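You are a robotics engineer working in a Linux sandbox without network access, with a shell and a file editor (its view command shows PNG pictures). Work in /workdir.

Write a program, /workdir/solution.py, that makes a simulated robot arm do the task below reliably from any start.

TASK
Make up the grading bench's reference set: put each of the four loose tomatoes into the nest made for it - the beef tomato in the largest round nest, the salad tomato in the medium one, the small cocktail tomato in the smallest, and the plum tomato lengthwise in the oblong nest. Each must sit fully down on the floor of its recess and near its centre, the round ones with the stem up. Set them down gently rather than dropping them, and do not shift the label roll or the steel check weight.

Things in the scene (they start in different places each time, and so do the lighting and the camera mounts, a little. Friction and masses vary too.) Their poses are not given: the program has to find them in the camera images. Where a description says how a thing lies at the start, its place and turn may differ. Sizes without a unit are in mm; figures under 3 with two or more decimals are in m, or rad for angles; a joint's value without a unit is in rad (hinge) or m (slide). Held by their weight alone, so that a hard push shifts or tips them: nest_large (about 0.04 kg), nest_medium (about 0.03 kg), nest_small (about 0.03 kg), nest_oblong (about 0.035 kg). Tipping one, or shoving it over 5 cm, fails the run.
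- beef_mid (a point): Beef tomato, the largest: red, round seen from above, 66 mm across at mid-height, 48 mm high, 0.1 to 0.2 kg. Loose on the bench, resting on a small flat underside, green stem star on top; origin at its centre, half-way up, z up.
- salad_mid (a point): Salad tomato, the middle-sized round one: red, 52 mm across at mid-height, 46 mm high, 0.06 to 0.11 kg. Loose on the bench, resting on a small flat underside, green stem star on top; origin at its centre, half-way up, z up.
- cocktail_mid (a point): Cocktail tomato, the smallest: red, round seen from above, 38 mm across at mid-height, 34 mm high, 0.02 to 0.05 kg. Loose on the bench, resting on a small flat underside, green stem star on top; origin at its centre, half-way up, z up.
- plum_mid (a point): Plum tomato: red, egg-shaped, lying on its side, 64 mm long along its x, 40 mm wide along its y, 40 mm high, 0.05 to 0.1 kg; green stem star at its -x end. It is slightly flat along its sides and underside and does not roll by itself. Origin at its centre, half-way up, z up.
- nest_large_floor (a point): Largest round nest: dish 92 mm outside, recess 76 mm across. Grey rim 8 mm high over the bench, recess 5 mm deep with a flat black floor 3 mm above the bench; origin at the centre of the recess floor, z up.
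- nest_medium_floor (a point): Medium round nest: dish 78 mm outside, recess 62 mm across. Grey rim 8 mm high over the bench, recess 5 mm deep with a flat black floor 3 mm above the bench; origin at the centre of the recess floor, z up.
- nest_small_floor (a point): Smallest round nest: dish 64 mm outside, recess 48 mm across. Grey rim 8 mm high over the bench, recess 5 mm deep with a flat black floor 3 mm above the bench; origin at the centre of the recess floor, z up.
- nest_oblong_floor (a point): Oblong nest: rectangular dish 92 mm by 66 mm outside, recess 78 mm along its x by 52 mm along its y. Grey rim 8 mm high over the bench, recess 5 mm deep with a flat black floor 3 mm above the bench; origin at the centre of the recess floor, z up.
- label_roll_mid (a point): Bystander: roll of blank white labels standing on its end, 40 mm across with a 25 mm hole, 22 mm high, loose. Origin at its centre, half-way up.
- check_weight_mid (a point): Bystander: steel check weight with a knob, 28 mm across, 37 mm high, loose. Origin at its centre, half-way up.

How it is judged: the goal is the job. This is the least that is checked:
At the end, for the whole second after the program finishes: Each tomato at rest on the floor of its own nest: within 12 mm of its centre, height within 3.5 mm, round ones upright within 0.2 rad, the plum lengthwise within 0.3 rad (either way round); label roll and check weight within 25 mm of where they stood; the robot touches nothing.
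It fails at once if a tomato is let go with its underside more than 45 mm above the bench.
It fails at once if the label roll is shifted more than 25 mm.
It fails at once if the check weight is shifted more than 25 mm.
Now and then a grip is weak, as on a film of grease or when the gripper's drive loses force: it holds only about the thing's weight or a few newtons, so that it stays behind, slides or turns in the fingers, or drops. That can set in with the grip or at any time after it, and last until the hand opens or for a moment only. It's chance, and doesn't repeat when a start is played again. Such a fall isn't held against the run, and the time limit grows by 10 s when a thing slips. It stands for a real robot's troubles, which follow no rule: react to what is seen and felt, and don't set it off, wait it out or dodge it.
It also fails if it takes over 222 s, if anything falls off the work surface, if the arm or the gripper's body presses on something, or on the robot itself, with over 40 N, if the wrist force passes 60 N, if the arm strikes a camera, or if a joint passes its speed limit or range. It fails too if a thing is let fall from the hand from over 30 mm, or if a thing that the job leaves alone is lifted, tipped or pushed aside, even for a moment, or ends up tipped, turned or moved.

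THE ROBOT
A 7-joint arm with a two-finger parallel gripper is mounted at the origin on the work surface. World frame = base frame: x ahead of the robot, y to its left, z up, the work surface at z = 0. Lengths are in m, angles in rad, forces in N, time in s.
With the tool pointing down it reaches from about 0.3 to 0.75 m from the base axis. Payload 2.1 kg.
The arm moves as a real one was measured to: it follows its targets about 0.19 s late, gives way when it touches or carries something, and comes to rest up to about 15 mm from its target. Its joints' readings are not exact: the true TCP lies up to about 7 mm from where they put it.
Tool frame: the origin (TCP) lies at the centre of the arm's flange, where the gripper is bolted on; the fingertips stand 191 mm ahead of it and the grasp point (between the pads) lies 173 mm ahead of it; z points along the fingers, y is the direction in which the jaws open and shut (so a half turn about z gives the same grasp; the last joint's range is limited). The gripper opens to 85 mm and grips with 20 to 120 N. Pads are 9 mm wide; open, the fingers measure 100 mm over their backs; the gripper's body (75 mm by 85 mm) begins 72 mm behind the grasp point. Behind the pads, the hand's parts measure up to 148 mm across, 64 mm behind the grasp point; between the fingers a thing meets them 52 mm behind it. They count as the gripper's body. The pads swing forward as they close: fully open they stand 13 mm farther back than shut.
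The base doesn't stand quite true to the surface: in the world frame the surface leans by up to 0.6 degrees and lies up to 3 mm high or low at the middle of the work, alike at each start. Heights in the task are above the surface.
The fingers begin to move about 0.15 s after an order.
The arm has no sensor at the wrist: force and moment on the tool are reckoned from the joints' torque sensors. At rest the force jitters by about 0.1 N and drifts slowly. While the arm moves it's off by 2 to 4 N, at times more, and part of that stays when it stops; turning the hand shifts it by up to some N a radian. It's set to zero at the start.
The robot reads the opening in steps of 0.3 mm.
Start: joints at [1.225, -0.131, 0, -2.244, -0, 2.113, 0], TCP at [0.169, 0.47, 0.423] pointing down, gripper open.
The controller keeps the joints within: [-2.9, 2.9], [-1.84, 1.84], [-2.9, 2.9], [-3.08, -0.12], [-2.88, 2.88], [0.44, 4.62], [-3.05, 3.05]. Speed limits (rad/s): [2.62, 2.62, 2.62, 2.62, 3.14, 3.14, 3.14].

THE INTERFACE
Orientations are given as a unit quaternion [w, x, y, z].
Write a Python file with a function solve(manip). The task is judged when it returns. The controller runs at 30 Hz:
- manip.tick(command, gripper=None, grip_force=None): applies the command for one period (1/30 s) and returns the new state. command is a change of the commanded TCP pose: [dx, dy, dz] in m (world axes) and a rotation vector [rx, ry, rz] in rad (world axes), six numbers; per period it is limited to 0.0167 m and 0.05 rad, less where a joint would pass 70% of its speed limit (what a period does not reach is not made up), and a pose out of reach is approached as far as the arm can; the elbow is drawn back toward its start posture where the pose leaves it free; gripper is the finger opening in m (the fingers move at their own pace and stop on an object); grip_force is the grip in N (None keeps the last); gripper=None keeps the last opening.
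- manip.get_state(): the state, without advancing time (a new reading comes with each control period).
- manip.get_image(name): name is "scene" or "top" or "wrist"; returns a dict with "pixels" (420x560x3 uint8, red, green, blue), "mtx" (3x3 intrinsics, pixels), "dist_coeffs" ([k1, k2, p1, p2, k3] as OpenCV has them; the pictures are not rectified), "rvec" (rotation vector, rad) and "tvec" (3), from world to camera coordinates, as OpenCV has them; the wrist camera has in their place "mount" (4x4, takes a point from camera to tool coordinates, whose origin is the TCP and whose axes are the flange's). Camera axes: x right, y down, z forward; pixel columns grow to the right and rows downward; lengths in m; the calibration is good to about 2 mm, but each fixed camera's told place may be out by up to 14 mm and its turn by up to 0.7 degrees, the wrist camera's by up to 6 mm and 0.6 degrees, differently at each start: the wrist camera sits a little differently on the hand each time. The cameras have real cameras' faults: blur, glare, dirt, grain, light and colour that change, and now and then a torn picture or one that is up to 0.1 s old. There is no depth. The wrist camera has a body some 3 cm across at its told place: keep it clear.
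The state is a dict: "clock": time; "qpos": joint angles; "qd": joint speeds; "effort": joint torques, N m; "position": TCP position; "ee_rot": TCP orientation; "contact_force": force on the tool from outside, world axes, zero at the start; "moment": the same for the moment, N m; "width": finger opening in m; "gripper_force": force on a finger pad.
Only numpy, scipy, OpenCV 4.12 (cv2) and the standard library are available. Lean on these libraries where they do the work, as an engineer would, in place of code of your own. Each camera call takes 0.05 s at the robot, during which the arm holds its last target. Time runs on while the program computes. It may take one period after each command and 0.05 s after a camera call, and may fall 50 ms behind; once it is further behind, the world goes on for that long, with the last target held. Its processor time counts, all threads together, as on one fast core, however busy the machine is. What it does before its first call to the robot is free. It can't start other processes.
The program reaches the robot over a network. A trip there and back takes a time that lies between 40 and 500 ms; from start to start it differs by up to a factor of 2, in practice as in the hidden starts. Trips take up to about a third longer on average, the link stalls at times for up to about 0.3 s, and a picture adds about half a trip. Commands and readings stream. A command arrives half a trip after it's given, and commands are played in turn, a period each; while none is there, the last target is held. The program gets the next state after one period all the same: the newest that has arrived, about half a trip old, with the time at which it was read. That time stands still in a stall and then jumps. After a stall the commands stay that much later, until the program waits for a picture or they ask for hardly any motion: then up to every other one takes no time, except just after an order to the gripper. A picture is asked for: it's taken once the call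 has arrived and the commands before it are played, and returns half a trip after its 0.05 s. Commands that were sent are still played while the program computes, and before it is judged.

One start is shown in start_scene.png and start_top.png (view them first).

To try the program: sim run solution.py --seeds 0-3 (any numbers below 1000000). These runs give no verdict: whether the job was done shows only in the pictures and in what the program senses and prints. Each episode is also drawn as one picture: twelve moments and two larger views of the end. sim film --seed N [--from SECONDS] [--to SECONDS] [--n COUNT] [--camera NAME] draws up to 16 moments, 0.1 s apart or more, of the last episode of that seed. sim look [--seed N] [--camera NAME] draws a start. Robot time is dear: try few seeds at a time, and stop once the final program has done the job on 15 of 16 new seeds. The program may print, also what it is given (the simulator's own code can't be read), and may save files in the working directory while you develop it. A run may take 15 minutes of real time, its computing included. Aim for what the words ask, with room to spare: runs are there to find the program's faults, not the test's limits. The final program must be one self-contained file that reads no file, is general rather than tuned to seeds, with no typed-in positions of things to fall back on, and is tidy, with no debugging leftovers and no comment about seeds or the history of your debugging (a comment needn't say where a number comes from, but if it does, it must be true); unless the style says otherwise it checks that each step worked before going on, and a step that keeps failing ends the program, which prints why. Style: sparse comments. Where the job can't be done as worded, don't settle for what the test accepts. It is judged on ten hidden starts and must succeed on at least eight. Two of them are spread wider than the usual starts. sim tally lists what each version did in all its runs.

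View /workdir/start_scene.png

View /workdir/start_top.png

```bash
cd /workdir; ls -la; sim --help; sim run --help; sim film --help; sim look --help; nproc; python3 -V
```

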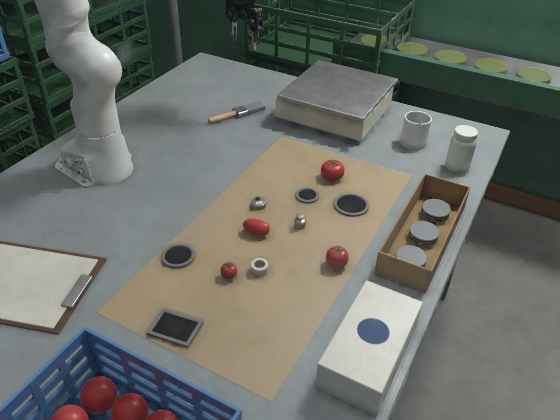

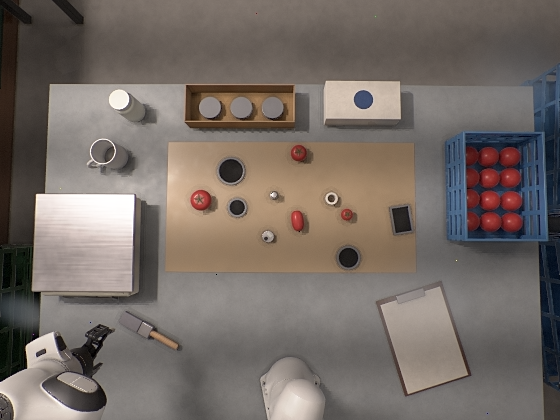

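```text
total 588
drwxr-xr-x  3 agent agent   4096 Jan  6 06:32 .
drwxr-xr-x 23 root  root    4096 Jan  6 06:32 ..
drwxr-xr-x  2 agent agent   4096 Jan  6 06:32 pics
-rw-r--r--  1 agent agent 304520 Jan  1  1970 start_scene.png
-rw-r--r--  1 agent agent 280830 Jan  1  1970 start_top.png
usage: sim [-h] {run,look,film,tally} ...

positional arguments:
  {run,look,film,tally}

options:
  -h, --help            show this help message and exit
usage: sim run [-h] [--seeds SEEDS] [--film] program

positional arguments:
  program

options:
  -h, --help     show this help message and exit
  --seeds SEEDS
  --film
usage: sim film [-h] [--seed SEED] [--from START] [--to STOP] [--n N]
                [--camera CAMERA]

options:
  -h, --help       show this help message and exit
  --seed SEED
  --from START
  --to STOP
  --n N
  --camera CAMERA
usage: sim look [-h] [--seed SEED] [--camera CAMERA]

options:
  -h, --help       show this help message and exit
  --seed SEED
  --camera CAMERA
4
Python 3.13.15
```

```bash
cd /workdir; mkdir -p d; cat > probe.py <<'E'
import numpy as np, cv2, pickle, time
def solve(m):
    s=m.get_state(); print(s)
    out={}
    for n in ("scene","top","wrist"):
        im=m.get_image(n); out[n]=im
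        print(n,{k:np.round(v,4).tolist() for k,v in im.items() if k!='pixels'}, m.get_state()['clock'])
    pickle.dump(out,open('d/start_%d.pk'%int(time.time()*10),'wb'))
E
sim run probe.py --seeds 0; for s in 1 2 3 4; do sim look --seed $s --camera top; done; sim look --seed 0 --camera wrist; ls pics d
```

```text
seed 0: ran (3.73 s)
  peaks (forces smoothed over 0.04 s; joint_speed as a share of its limit): {'wrist_N': 0.03, 'joint_speed': 0.0}
  printed:
    {'clock': 0.0, 'qpos': array([ 1.22499773e+00, -1.31739868e-01, -9.63707146e-05, -2.24295226e+00,
            1.64322172e-07,  2.11283813e+00,  4.14197066e-06]), 'qd': array([-5.17786101e-04, -7.32813395e-04, -9.27070997e-04, -6.50227472e-05,
            1.01399845e-04,  1.06335290e-03,  1.12113272e-04]), 'effort': array([ 9.89469288e-02, -2.61119527e+01,  8.12560583e-02,  2.29250440e+01,
            6.77583753e-01,  2.32617423e+00,  2.58645065e-02]), 'position': array([0.16957876, 0.47054884, 0.42339422]), 'ee_rot': array([-4.72536462e-04,  8.18242351e-01,  5.74872850e-01,  6.61443551e-04]), 'contact_force': array([0., 0., 0.]), 'moment': array([-0.00169411, -0.00109581, -0.0025482 ]), 'gripper_force': 0.0, 'width': 0.08534599999999999}
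    scene {'mtx': [[539.5833, 0.0, 279.5], [0.0, 539.5833, 209.5], [0.0, 0.0, 1.0]], 'dist_coeffs': [0.0, 0.0, 0.0, 0.0, 0.0], 'rvec': [2.2341, 0.5649, -0.2499], 'tvec': [-0.46, -0.1224, 1.5295]} 0.5417
    top {'mtx': [[377.475, 0.0, 287.9408], [0.0, 377.0667, 210.025], [0.0, 0.0, 1.0]], 'dist_coeffs': [-0.0546, 0.0642, 0.0003, -0.0, -0.0207], 'rvec': [2.1682, -2.1965, 0.0887], 'tvec': [-0.0052, 0.54, 1.1484]} 1.3833
    wrist {'mtx': [[309.2425, 0.0, 279.5], [0.0, 310.4325, 209.5], [0.0, 0.0, 1.0]], 'dist_coeffs': [-0.1998, 0.02, 0.0, 0.0, 0.0], 'mount': [[-0.0001, 0.9692, 0.2464, -0.0688], [-1.0, 0.0, -0.0006, 0.0192], [-0.0006, -0.2464, 0.9692, 0.0218], [0.0, 0.0, 0.0, 1.0]]} 2.1417
1 run
picture: /workdir/pics/look_1.png
picture: /workdir/pics/look_2.png
picture: /workdir/pics/look_3.png
picture: /workdir/pics/look_4.png
picture: /workdir/pics/look_5.png
d:
start_17992171632.pk

pics:
look_1.png
look_2.png
look_3.png
look_4.png
look_5.png
```

```bash
cd /workdir; python3 -c "
import cv2,numpy as np
a=[cv2.imread(f'pics/look_{i}.png') for i in range(1,6)]
print([x.shape for x in a])
cv2.imwrite('d/v.png',np.vstack([np.hstack(a[:2]),np.hstack(a[2:4])]))
t=cv2.imread('start_top.png'); cv2.imwrite('d/v2.png',cv2.resize(t[120:290,150:430],None,fx=4,fy=4,interpolation=cv2.INTER_CUBIC))
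"
```

View /workdir/d/v.png

View /workdir/d/v2.png

View /workdir/pics/look_5.png

```text
[(420, 560, 3), (420, 560, 3), (420, 560, 3), (420, 560, 3), (420, 560, 3)]
```

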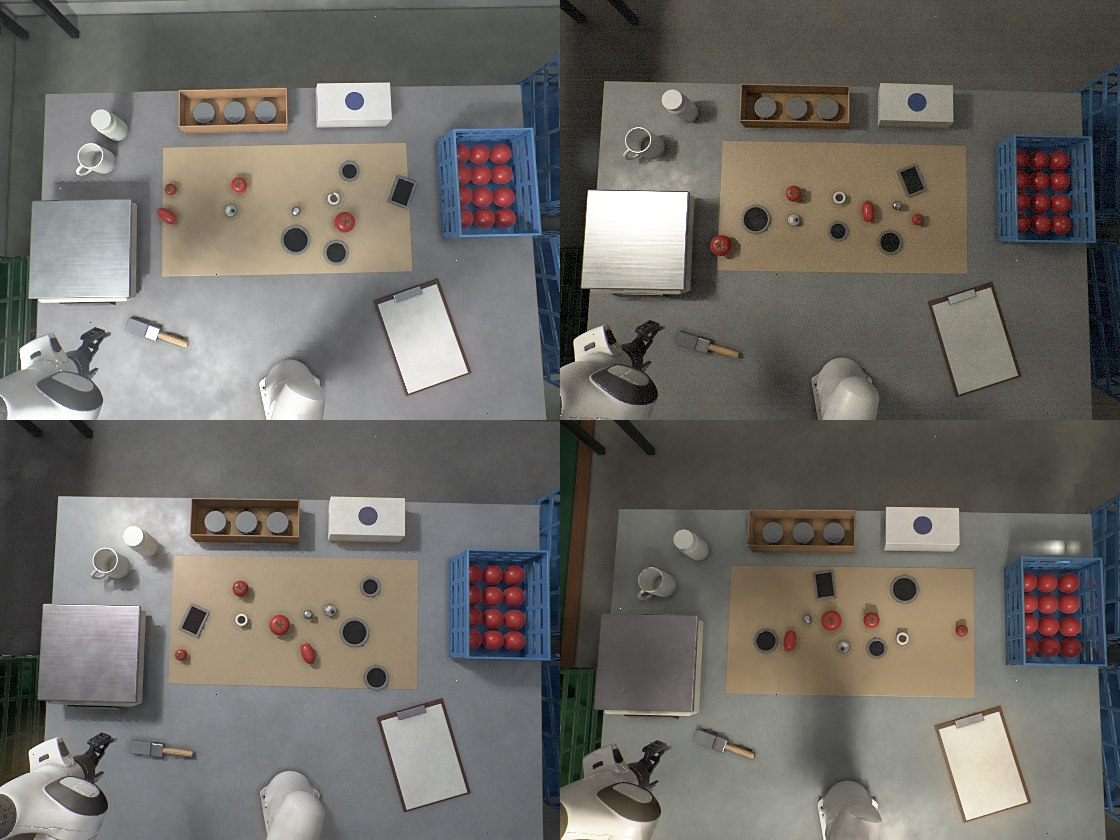

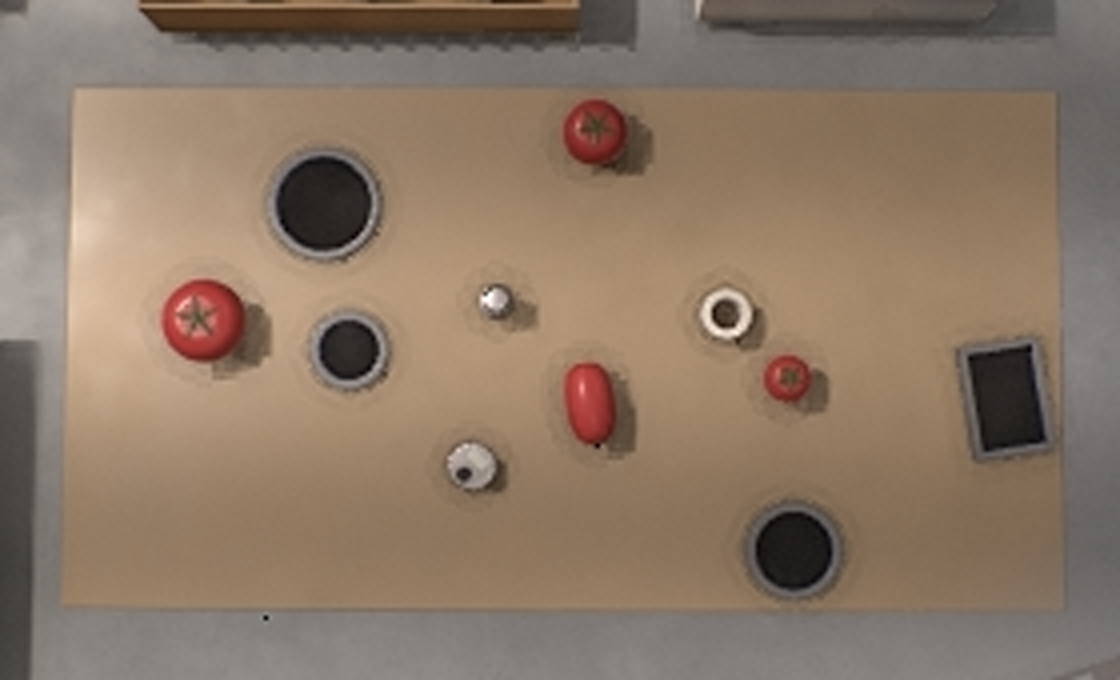

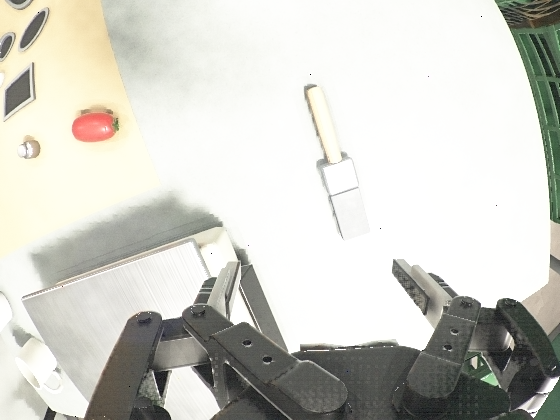

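```bash
cd /workdir; cat > probe.py <<'E'
import numpy as np, cv2, pickle, time
from scipy.spatial.transform import Rotation as Ro
def rot(s): w,x,y,z=s['ee_rot']; return Ro.from_quat([x,y,z,w])
def down(yaw): return Ro.from_euler('z',yaw)*Ro.from_euler('x',np.pi)
def solve(m):
    s=m.get_state(); P=s['position'].copy(); R=rot(s); log=[]; ims=[]
    def tick(d=np.zeros(6),**k):
        s=m.tick(d,**k); log.append((P.copy(),R.as_quat(),s)); return s
    def move(p,r,T):
        nonlocal P,R
        p0,r0=P.copy(),R; rv=(r*r0.inv()).as_rotvec(); n=int(T*30)
        for i in range(1,n+1):
            u=.5-.5*np.cos(np.pi*i/n); pn=p0+u*(np.array(p)-p0); rn=Ro.from_rotvec(u*rv)*r0
            d=np.r_[pn-P,(rn*R.inv()).as_rotvec()]; P,R=pn,rn; tick(d)
    def wait(T,**k):
        for i in range(int(T*30)): s=tick(**k)
        print(round(s['clock'],2),'err',np.round((s['position']-P)*1e3,1),np.round((rot(s)*R.inv()).as_rotvec()*57.3,2),np.round(s['contact_force'],1))
    def snap(n='wrist'):
        im=m.get_image(n); ims.append((n,im,tick()))
    snap('top'); snap('scene')
    move([.52,.15,.40],down(0),2); wait(1.5); snap()
    move([.52,-.15,.40],down(0),2); wait(1.5); snap()
    for yaw in (-1.5,0,1.5):
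        move([.52,0,.36],down(yaw),2); wait(1.5); snap()
    move([.52,0.2,.28],down(0),2); wait(1.5); snap()
    for d in ([.002,0,0],[.002,0,0],[-.002,0,0],[-.002,0,0],[0,.002,0],[0,.002,0],[0,-.004,0],[0,0,.003],[0,0,-.003]):
        move(P+d,R,.2); wait(1.0)
    move([.32,0.2,.28],down(0),1.5); wait(1.5,gripper=0.0); snap()
    move([.32,0.2,.215],down(0),1); wait(1.2); f0=log[-1][2]['contact_force'][2]
    for i in range(200):
        P=P+[0,0,-.0003]; s=tick([0,0,-.0003,0,0,0])
        if s['contact_force'][2]-f0>8: break
    wait(1); snap(); move(P+[0,0,.05],R,1); wait(1,gripper=.085)
    pickle.dump((log,ims),open('d/p1.pk','wb'))
E
sim run probe.py --seeds 0; python3 -c "
import matplotlib" ; python3 -c "
import pickle,cv2,numpy as np
log,ims=pickle.load(open('d/p1.pk','rb'))
a=[i[1]['pixels'][...,::-1] for i in ims]; del a[1]
cv2.imwrite('d/v.png',np.vstack([np.hstack(a[i:i+3]) for i in (0,3,6)]))
"
```

View /workdir/d/v.png

```text
seed 0: ran (54.28 s)
  peaks (forces smoothed over 0.04 s; joint_speed as a share of its limit): {'wrist_N': 10.02, 'joint_speed': 0.46}
  printed:
    4.92 err [-1.7 -1.7 -0.8] [-0.69 -0.16  1.03] [ 3.3 -4.1 -1. ]
    9.41 err [-1.9  2.2 -0.4] [-0.65  0.18 -0.32] [ 2.8 -4.2 -0. ]
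    13.82 err [ 2.5 -2.3  2.3] [-0.53  0.83  0.99] [ -0.6 -10.2  -0.2]
    18.23 err [2.7 0.  2.4] [-0.54  0.72 -0.54] [ 2.5 -5.4 -2. ]
    22.57 err [2.7 0.1 2.5] [-0.54  0.69 -0.57] [-1.7  1.  -0.4]
    26.9 err [-1.7 -3.   1.2] [0.01 0.64 0.74] [ 2.2 -5.2 -1.1]
    29.13 err [-2.  -3.1  1.5] [-0.13  0.47  0.69] [ 2.8 -3.5 -0.7]
    30.34 err [-2.1 -3.1  1.6] [-0.21  0.34  0.63] [ 3.7 -3.3 -0.5]
    31.53 err [-0.2 -2.3  1.3] [-0.28  0.32  0.72] [ 4.4 -3.6 -0.4]
    32.75 err [ 1.6 -1.7  1.3] [-0.32  0.31  0.79] [ 4.1 -4.3 -0.2]
    33.93 err [ 0.9 -2.   1.3] [-0.34  0.3   0.94] [ 3.4 -4.  -0.7]
    35.12 err [ 0.3 -2.3  1.3] [-0.36  0.3   0.96] [ 4.1 -4.  -1. ]
    36.27 err [ 1.4 -1.3  1.3] [-0.43  0.27  0.63] [ 4.5 -3.6  0.7]
    37.54 err [ 1.4 -1.3 -1.7] [-0.43  0.27  0.63] [ 4.2 -3.7  0.7]
    38.73 err [ 1.4 -1.3  1.3] [-0.43  0.27  0.63] [ 4.3 -3.8  0.7]
    41.73 err [ 7.2  1.3 -2.6] [-1.01  0.83  0.95] [ 3.6 -2.7 -1. ]
    44.85 err [ 0.9 -2.4 -0.5] [-0.21  0.72  0.56] [ 2.9 -3.6 -0.8]
    49.65 err [-0.3 -3.   9.6] [-0.06  0.6   0.49] [ 0.4 -5.8  9.4]
    52.49 err [ 5.6  0.7 -4.8] [ 0.54 -0.48  0.54] [ 3.5 -4.3 -2.2]
seed 0 drawn, picture: /workdir/pics/film_2_0.png
1 run
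Traceback (most recent call last):
  File "<string>", line 2, in <module>
    import matplotlib
ModuleNotFoundError: No module named 'matplotlib'
```

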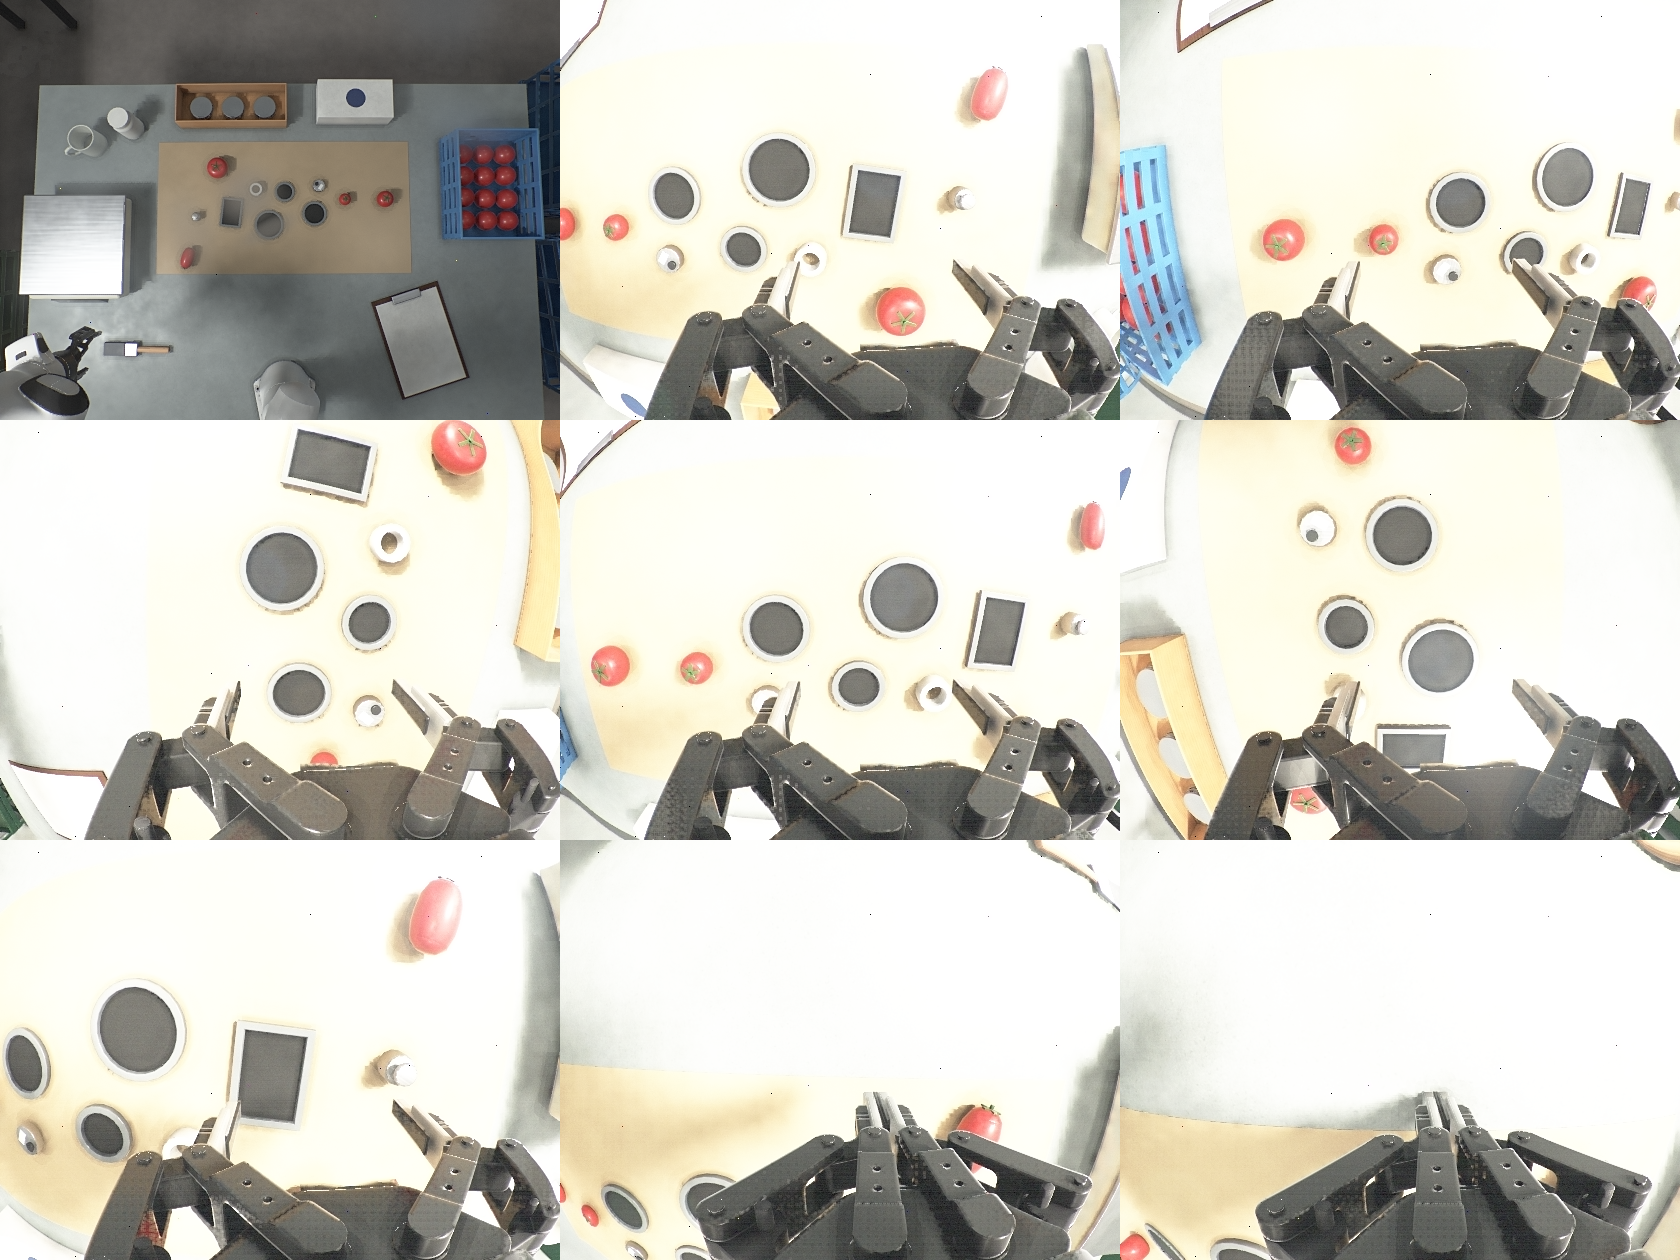

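```bash
cd /workdir; python3 -c "
import pickle,cv2,numpy as np
log,ims=pickle.load(open('d/p1.pk','rb'))
np.set_printoptions(suppress=True,precision=1)
for P,R,s in log[::3]:
  if 44.5<s['clock']<51 or 40.1<s['clock']<41.7 or 24<s['clock']<27.5: print(round(s['clock'],2),P*1e3,s['position']*1e3,s['contact_force'],round(s['width']*1e3,1),round(s['gripper_force'],1))
"
cat > probe2.py <<'E'
import numpy as np, pickle, time
def solve(m):
    out={n:m.get_image(n) for n in ("top","scene","wrist")}; out['s']=m.get_state()
    print(out['s']['clock'],out['wrist']['mount'][:3,3],out['top']['tvec'])
    pickle.dump(out,open('d/start_%d.pk'%int(time.time()*1000),'wb'))
E
rm d/start_*; sim run probe2.py --seeds 0-15 | grep -v -e peaks -e printed; python3 -c "
import pickle,cv2,numpy as np,glob
D=[pickle.load(open(f,'rb')) for f in sorted(glob.glob('d/start_*'))]
a=[cv2.resize(d['top']['pixels'][115:305,130:460,::-1],None,fx=1.5,fy=1.5,interpolation=cv2.INTER_CUBIC) for d in D]
cv2.imwrite('d/v.png',np.vstack([np.hstack(a[i:i+4]) for i in (0,4,8,12)]))
a=[cv2.resize(d['wrist']['pixels'][...,::-1],None,fx=.75,fy=.75) for d in D]
cv2.imwrite('d/v2.png',np.vstack([np.hstack(a[i:i+4]) for i in (0,4,8,12)]))
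"
```

View /workdir/d/v.png

View /workdir/d/v2.png

```text
24.02 [520.   41.2 343.5] [522.7   0.1 362.5] [-1.8  1.  -0.5] 85.3 0.0
24.06 [520.   54.6 338.2] [522.7   0.1 362.5] [-1.8  0.9 -0.6] 85.3 0.0
24.06 [520.   69.1 332.4] [522.7   0.1 362.5] [-1.8  0.9 -0.6] 85.3 0.0
24.26 [520.   84.4 326.3] [522.6   1.6 361.6] [-0.9  0.3 -0.1] 85.3 0.0
24.42 [520. 100. 320.] [522.6   7.8 358.8] [-2.  -0.9  0.5] 85.3 0.0
24.51 [520.  115.6 313.7] [522.6  14.2 356.2] [-1.9  2.  -0.6] 85.3 0.0
24.61 [520.  130.9 307.6] [522.5  19.7 353.8] [-1.   1.9 -0.4] 85.3 0.0
24.71 [520.  145.4 301.8] [522.7  22.6 352.5] [-2.2  0.  -0.3] 85.3 0.0
24.82 [520.  158.8 296.5] [522.8  28.9 350.1] [-0.4 -0.8 -0.7] 85.3 0.0
24.91 [520.  170.7 291.7] [522.7  38.9 346.5] [-0.3  0.   0.5] 85.3 0.0
25.02 [520.  180.9 287.6] [522.4  54.7 340.8] [ 0.6 -1.2 -0.6] 85.3 0.0
25.12 [520.  189.1 284.4] [521.9  72.3 334.1] [ 0.9 -0.8 -1.1] 85.3 0.0
25.23 [520.  195.1 282. ] [521.1  88.6 327.4] [ 0.9 -1.3 -0.6] 85.3 0.0
25.32 [520.  198.8 280.5] [519.7 104.2 320.6] [ 0.9  0.2 -0.5] 85.3 0.0
25.42 [520. 200. 280.] [518.2 118.1 314.3] [ 2.6 -0.6  0.2] 85.3 0.0
25.49 [520. 200. 280.] [516.9 129.  309.4] [ 2.3 -1.3  0.9] 85.3 0.0
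25.59 [520. 200. 280.] [515.9 143.  303.6] [ 3.3 -2.  -0.7] 85.3 0.0
25.72 [520. 200. 280.] [515.4 159.4 297.4] [ 1.8 -1.9  1.2] 85.3 0.0
25.75 [520. 200. 280.] [515.4 163.5 295.9] [ 2.4 -2.5  0.4] 85.3 0.0
25.85 [520. 200. 280.] [515.4 174.7 291.6] [ 2.4 -3.1 -0.8] 85.3 0.0
25.96 [520. 200. 280.] [515.5 184.9 287.5] [ 4.3 -4.1 -0.1] 85.3 0.0
26.12 [520. 200. 280.] [516.  194.8 283.2] [ 3.6 -4.1 -0.5] 85.3 0.0
26.22 [520. 200. 280.] [516.5 197.7 281.6] [ 2.6 -4.2 -1.9] 85.3 0.0
26.31 [520. 200. 280.] [517.1 198.3 281. ] [ 2.9 -4.3 -1.8] 85.3 0.0
26.38 [520. 200. 280.] [517.5 198.1 280.9] [ 2.7 -4.5 -1.3] 85.3 0.0
26.48 [520. 200. 280.] [518.  197.3 281.1] [ 2.4 -4.9 -1. ] 85.3 0.0
26.62 [520. 200. 280.] [518.4 196.8 281.2] [ 2.3 -4.9 -1.3] 85.3 0.0
26.72 [520. 200. 280.] [518.4 196.7 281.2] [ 2.2 -4.8 -1.2] 85.3 0.0
26.8 [520. 200. 280.] [518.4 196.9 281.2] [ 2.4 -5.  -1.1] 85.3 0.0
26.9 [520. 200. 280.] [518.3 197.  281.2] [ 2.2 -5.2 -1.1] 85.3 0.0
40.18 [320.2 200.  280. ] [447.4 204.6 271.6] [ 4.1 -3.  -0.7] 85.3 0.0
40.23 [320. 200. 280.] [436.9 205.  271.8] [ 3.6 -5.1 -1. ] 85.3 0.0
40.32 [320. 200. 280.] [419.2 205.4 272.2] [ 3.5 -3.2 -2.3] 85.3 0.0
40.5 [320. 200. 280.] [382.  205.5 272.9] [ 2.1 -3.8 -0.4] 85.3 0.0
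40.6 [320. 200. 280.] [364.5 205.  273.3] [ 3.9 -2.1 -1.6] 85.3 0.0
40.7 [320. 200. 280.] [349.8 204.3 273.9] [ 2.6 -3.8 -0.3] 85.3 0.0
40.77 [320. 200. 280.] [341.2 203.6 274.5] [ 3.1 -3.6 -1.9] 85.3 0.0
40.87 [320. 200. 280.] [333.7 202.6 275.3] [ 1.6 -2.6  0.1] 85.3 0.0
40.95 [320. 200. 280.] [329.8 201.6 276.1] [ 2.  -3.5  0.1] 85.3 0.0
41.08 [320. 200. 280.] [327.7 200.7 277.1] [ 3.1 -3.2 -0.5] 68.4 0.0
41.17 [320. 200. 280.] [327.5 200.6 277.3] [ 3.9 -3.4 -0.8] 53.4 0.0
41.32 [320. 200. 280.] [327.5 200.6 277.4] [ 4.  -3.6 -0.7] 32.0 0.0
41.42 [320. 200. 280.] [327.4 200.8 277.4] [ 4.1 -3.2 -0.8] 17.0 0.0
41.5 [320. 200. 280.] [327.3 201.  277.4] [ 3.7 -2.9 -1. ] 4.4 0.0
41.59 [320. 200. 280.] [327.2 201.2 277.4] [ 3.8 -2.9 -1. ] 0.0 0.0
44.56 [320. 200. 215.] [320.9 197.5 214.5] [ 3.  -3.6 -0.9] 0.0 0.0
44.67 [320. 200. 215.] [320.9 197.6 214.5] [ 2.9 -3.6 -0.8] 0.0 0.0
44.77 [320. 200. 215.] [320.9 197.6 214.5] [ 2.8 -3.6 -0.9] 0.0 0.0
44.88 [320.  200.  214.7] [320.9 197.6 214.5] [ 2.9 -3.6 -0.9] 0.0 0.0
44.97 [320.  200.  213.8] [320.9 197.6 214.5] [ 2.9 -3.7 -0.9] 0.0 0.0
45.08 [320.  200.  212.9] [320.9 197.6 214.5] [ 2.9 -3.7 -0.9] 0.0 0.0
45.16 [320. 200. 212.] [320.9 197.6 214.5] [ 2.9 -3.8 -0.9] 0.0 0.0
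45.26 [320.  200.  211.1] [320.9 197.6 214.5] [ 3.  -3.8 -1. ] 0.0 0.0
45.35 [320.  200.  210.2] [320.9 197.6 214.5] [ 2.8 -3.8 -1. ] 0.0 0.0
45.47 [320.  200.  209.3] [320.9 197.6 214.5] [ 2.9 -3.8 -1. ] 0.0 0.0
45.56 [320.  200.  208.4] [320.9 197.6 214.5] [ 2.8 -3.9 -0.9] 0.0 0.0
45.68 [320.  200.  207.5] [321.  197.7 214.6] [ 2.7 -3.7 -0.8] 0.0 0.0
45.78 [320.  200.  206.6] [321.1 197.7 214.6] [ 2.6 -3.6 -0.4] 0.0 0.0
45.88 [320.  200.  205.7] [321.1 197.8 214.3] [ 2.8 -3.4 -0.3] 0.0 0.0
45.97 [320.  200.  204.8] [321.1 197.8 213.8] [ 3.  -3.2 -0.7] 0.0 0.0
46.04 [320.  200.  203.9] [321.1 197.8 213.2] [ 3.2 -3.3 -0.7] 0.0 0.0
46.14 [320. 200. 203.] [321.1 197.7 212.2] [ 3.1 -3.7 -0. ] 0.0 0.0
46.27 [320.  200.  202.1] [321.  197.7 210.9] [ 3.2 -3.7 -0.4] 0.0 0.0
46.38 [320.  200.  201.2] [321.  197.7 209.9] [ 3.2 -4.  -0.3] 0.0 0.0
46.42 [320.  200.  200.3] [320.9 197.6 209.5] [ 2.4 -3.9 -1. ] 0.0 0.0
46.52 [320.  200.  199.4] [320.9 197.6 208.6] [ 2.5 -4.1 -1. ] 0.0 0.0
46.62 [320.  200.  198.5] [320.9 197.6 207.7] [ 3.5 -4.4 -0.3] 0.0 0.0
46.74 [320.  200.  197.6] [320.8 197.6 206.6] [ 3.3 -4.4 -0.7] 0.0 0.0
46.84 [320.  200.  196.7] [320.8 197.5 205.7] [ 4.1 -4.1 -0.2] 0.0 0.0
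46.98 [320.  200.  195.8] [320.7 197.5 204.5] [ 3.7 -3.4 -0.6] 0.0 0.0
47.07 [320.  200.  194.9] [320.6 197.5 203.7] [ 3.4 -3.2 -0.8] 0.0 0.0
47.17 [320. 200. 194.] [320.6 197.4 202.8] [ 3.6 -2.8  0.4] 0.0 0.0
47.25 [320.  200.  193.1] [320.5 197.4 202.1] [ 3.3 -2.6  0.1] 0.0 0.0
47.38 [320.  200.  192.2] [320.5 197.3 200.9] [ 3.1 -3.1  0.5] 0.0 0.0
47.48 [320.  200.  191.3] [320.4 197.3 200. ] [ 3.2 -3.8 -0.1] 0.0 0.0
47.55 [320.  200.  190.4] [320.3 197.3 199.4] [ 3.5 -3.6 -0.6] 0.0 0.0
47.61 [320.  200.  189.5] [320.3 197.3 198.8] [ 3.5 -3.7 -0.8] 0.0 0.0
47.72 [320.  200.  188.6] [320.2 197.2 197.9] [ 3.  -4.1  0. ] 0.0 0.0
47.81 [320.  200.  187.7] [320.2 197.2 197. ] [ 3.2 -4.5 -0.3] 0.0 0.0
47.89 [320.  200.  186.8] [320.1 197.1 196.3] [ 3.8 -3.7  0.3] 0.0 0.0
48.06 [320.  200.  185.9] [320.  197.1 194.8] [ 4.7 -4.  -0.4] 0.0 0.0
48.16 [320. 200. 185.] [319.9 197.  193.9] [ 3.2 -4.3 -0.3] 0.0 0.0
48.29 [320.  200.  184.1] [319.8 196.9 192.7] [ 3.2 -4.2 -0. ] 0.0 0.0
48.37 [320.  200.  183.2] [319.8 196.9 192. ] [ 3.1 -4.2 -0. ] 0.0 0.0
48.45 [320.  200.  182.3] [319.7 196.9 191.3] [ 3.9 -4.1 -0.1] 0.0 0.0
48.55 [320.  200.  181.4] [319.7 196.9 190.4] [ 2.5 -4.9  3.6] 0.0 2.0
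48.68 [320.  200.  180.8] [319.7 196.9 190.4] [ 0.8 -5.8  7.4] 0.0 3.9
48.77 [320.  200.  180.8] [319.7 196.9 190.4] [ 0.9 -5.6  6.9] 0.0 3.4
48.86 [320.  200.  180.8] [319.7 196.9 190.4] [ 0.8 -5.6  7.1] 0.0 3.4
48.94 [320.  200.  180.8] [319.7 196.9 190.4] [ 0.9 -5.6  7.2] 0.0 3.5
49.04 [320.  200.  180.8] [319.7 196.9 190.4] [ 0.9 -5.5  7.2] 0.0 3.5
49.17 [320.  200.  180.8] [319.7 196.9 190.4] [ 0.7 -5.5  8.2] 0.0 4.0
49.23 [320.  200.  180.8] [319.7 196.9 190.4] [ 0.6 -5.6  8.7] 0.0 4.2
49.38 [320.  200.  180.8] [319.7 196.9 190.4] [ 0.4 -5.8  9.5] 0.0 4.6
49.48 [320.  200.  180.8] [319.7 197.  190.4] [ 0.4 -5.8  9.5] 0.0 4.6
49.58 [320.  200.  180.8] [319.7 197.  190.4] [ 0.3 -5.8  9.5] 0.0 4.6
50.45 [320.  200.  180.8] [319.7 197.  190.4] [ 0.5 -5.8  9.5] 0.0 4.6
50.52 [320. 200. 182.] [319.7 197.  190.4] [ 0.5 -5.8  9.4] 0.0 4.6
50.67 [320.  200.  185.6] [319.7 197.  190.4] [ 0.5 -5.8  9.5] 0.0 4.6
50.73 [320.  200.  191.1] [319.7 197.  190.4] [ 0.4 -5.8  9.5] 0.0 4.6
50.83 [320.  200.  198.1] [319.7 197.  190.4] [ 0.5 -5.9  9.4] 0.0 4.6
50.98 [320.  200.  205.8] [319.7 197.  190.4] [ 0.5 -5.9  9.5] 0.0 4.6
seed 0: ran (3.73 s)
    2.1417 [-0.0688339   0.01916542  0.02180583] [-0.00523135  0.54002629  1.14842254]
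seed 1: ran (3.59 s)
    2.0667 [-0.06883504  0.01917644  0.02180585] [0.02188803 0.52559872 1.15959415]
seed 2: ran (3.83 s)
    2.2833 [-0.0688294   0.01918457  0.02180364] [-0.01747713  0.54388128  1.17304385]
seed 3: ran (3.91 s)
    2.3417 [-0.06883528  0.01917059  0.02180613] [-0.00437284  0.51613319  1.18931331]
seed 4: ran (3.53 s)
    2.0167 [-0.06883598  0.01917868  0.02180608] [0.00646714 0.53217121 1.15770394]
seed 5: ran (3.14 s)
    1.65 [-0.06882918  0.01917725  0.02180385] [0.00205877 0.52337875 1.15575584]
seed 6: ran (3.82 s)
    2.25 [-0.06883611  0.01917452  0.02180627] [-0.02592315  0.535858    1.16731487]
seed 7: ran (3.87 s)
    2.2333 [-0.06884171  0.01918634  0.02180768] [-0.00714113  0.53028228  1.14131588]
seed 8: ran (3.23 s)
    1.75 [-0.06883292  0.01918519  0.0218048 ] [-0.03562214  0.53181686  1.17280771]
seed 9: ran (2.94 s)
    1.4583 [-0.06881874  0.01918239  0.0218001 ] [0.01491061 0.54862013 1.16537175]
seed 10: ran (3.81 s)
    2.2583 [-0.06883044  0.01917125  0.02180449] [-0.02511498  0.50954678  1.19465876]
seed 11: ran (3.79 s)
    2.2 [-0.06883325  0.01919406  0.02180452] [0.01159061 0.52276468 1.17778876]
seed 12: ran (3.72 s)
    2.1333 [-0.06883243  0.01916806  0.02180526] [-0.00370479  0.53358253  1.15716912]
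seed 13: ran (3.62 s)
    2.0917 [-0.06881978  0.01918702  0.02180026] [0.01324217 0.53971092 1.18151067]
seed 14: ran (3.09 s)
    1.6083 [-0.0688265   0.01917026  0.02180319] [-0.01596802  0.51050222  1.18099696]
seed 15: ran (3.78 s)
    2.2417 [-0.06884688  0.01917045  0.02180997] [0.00682321 0.52338016 1.17837482]
16 run
```

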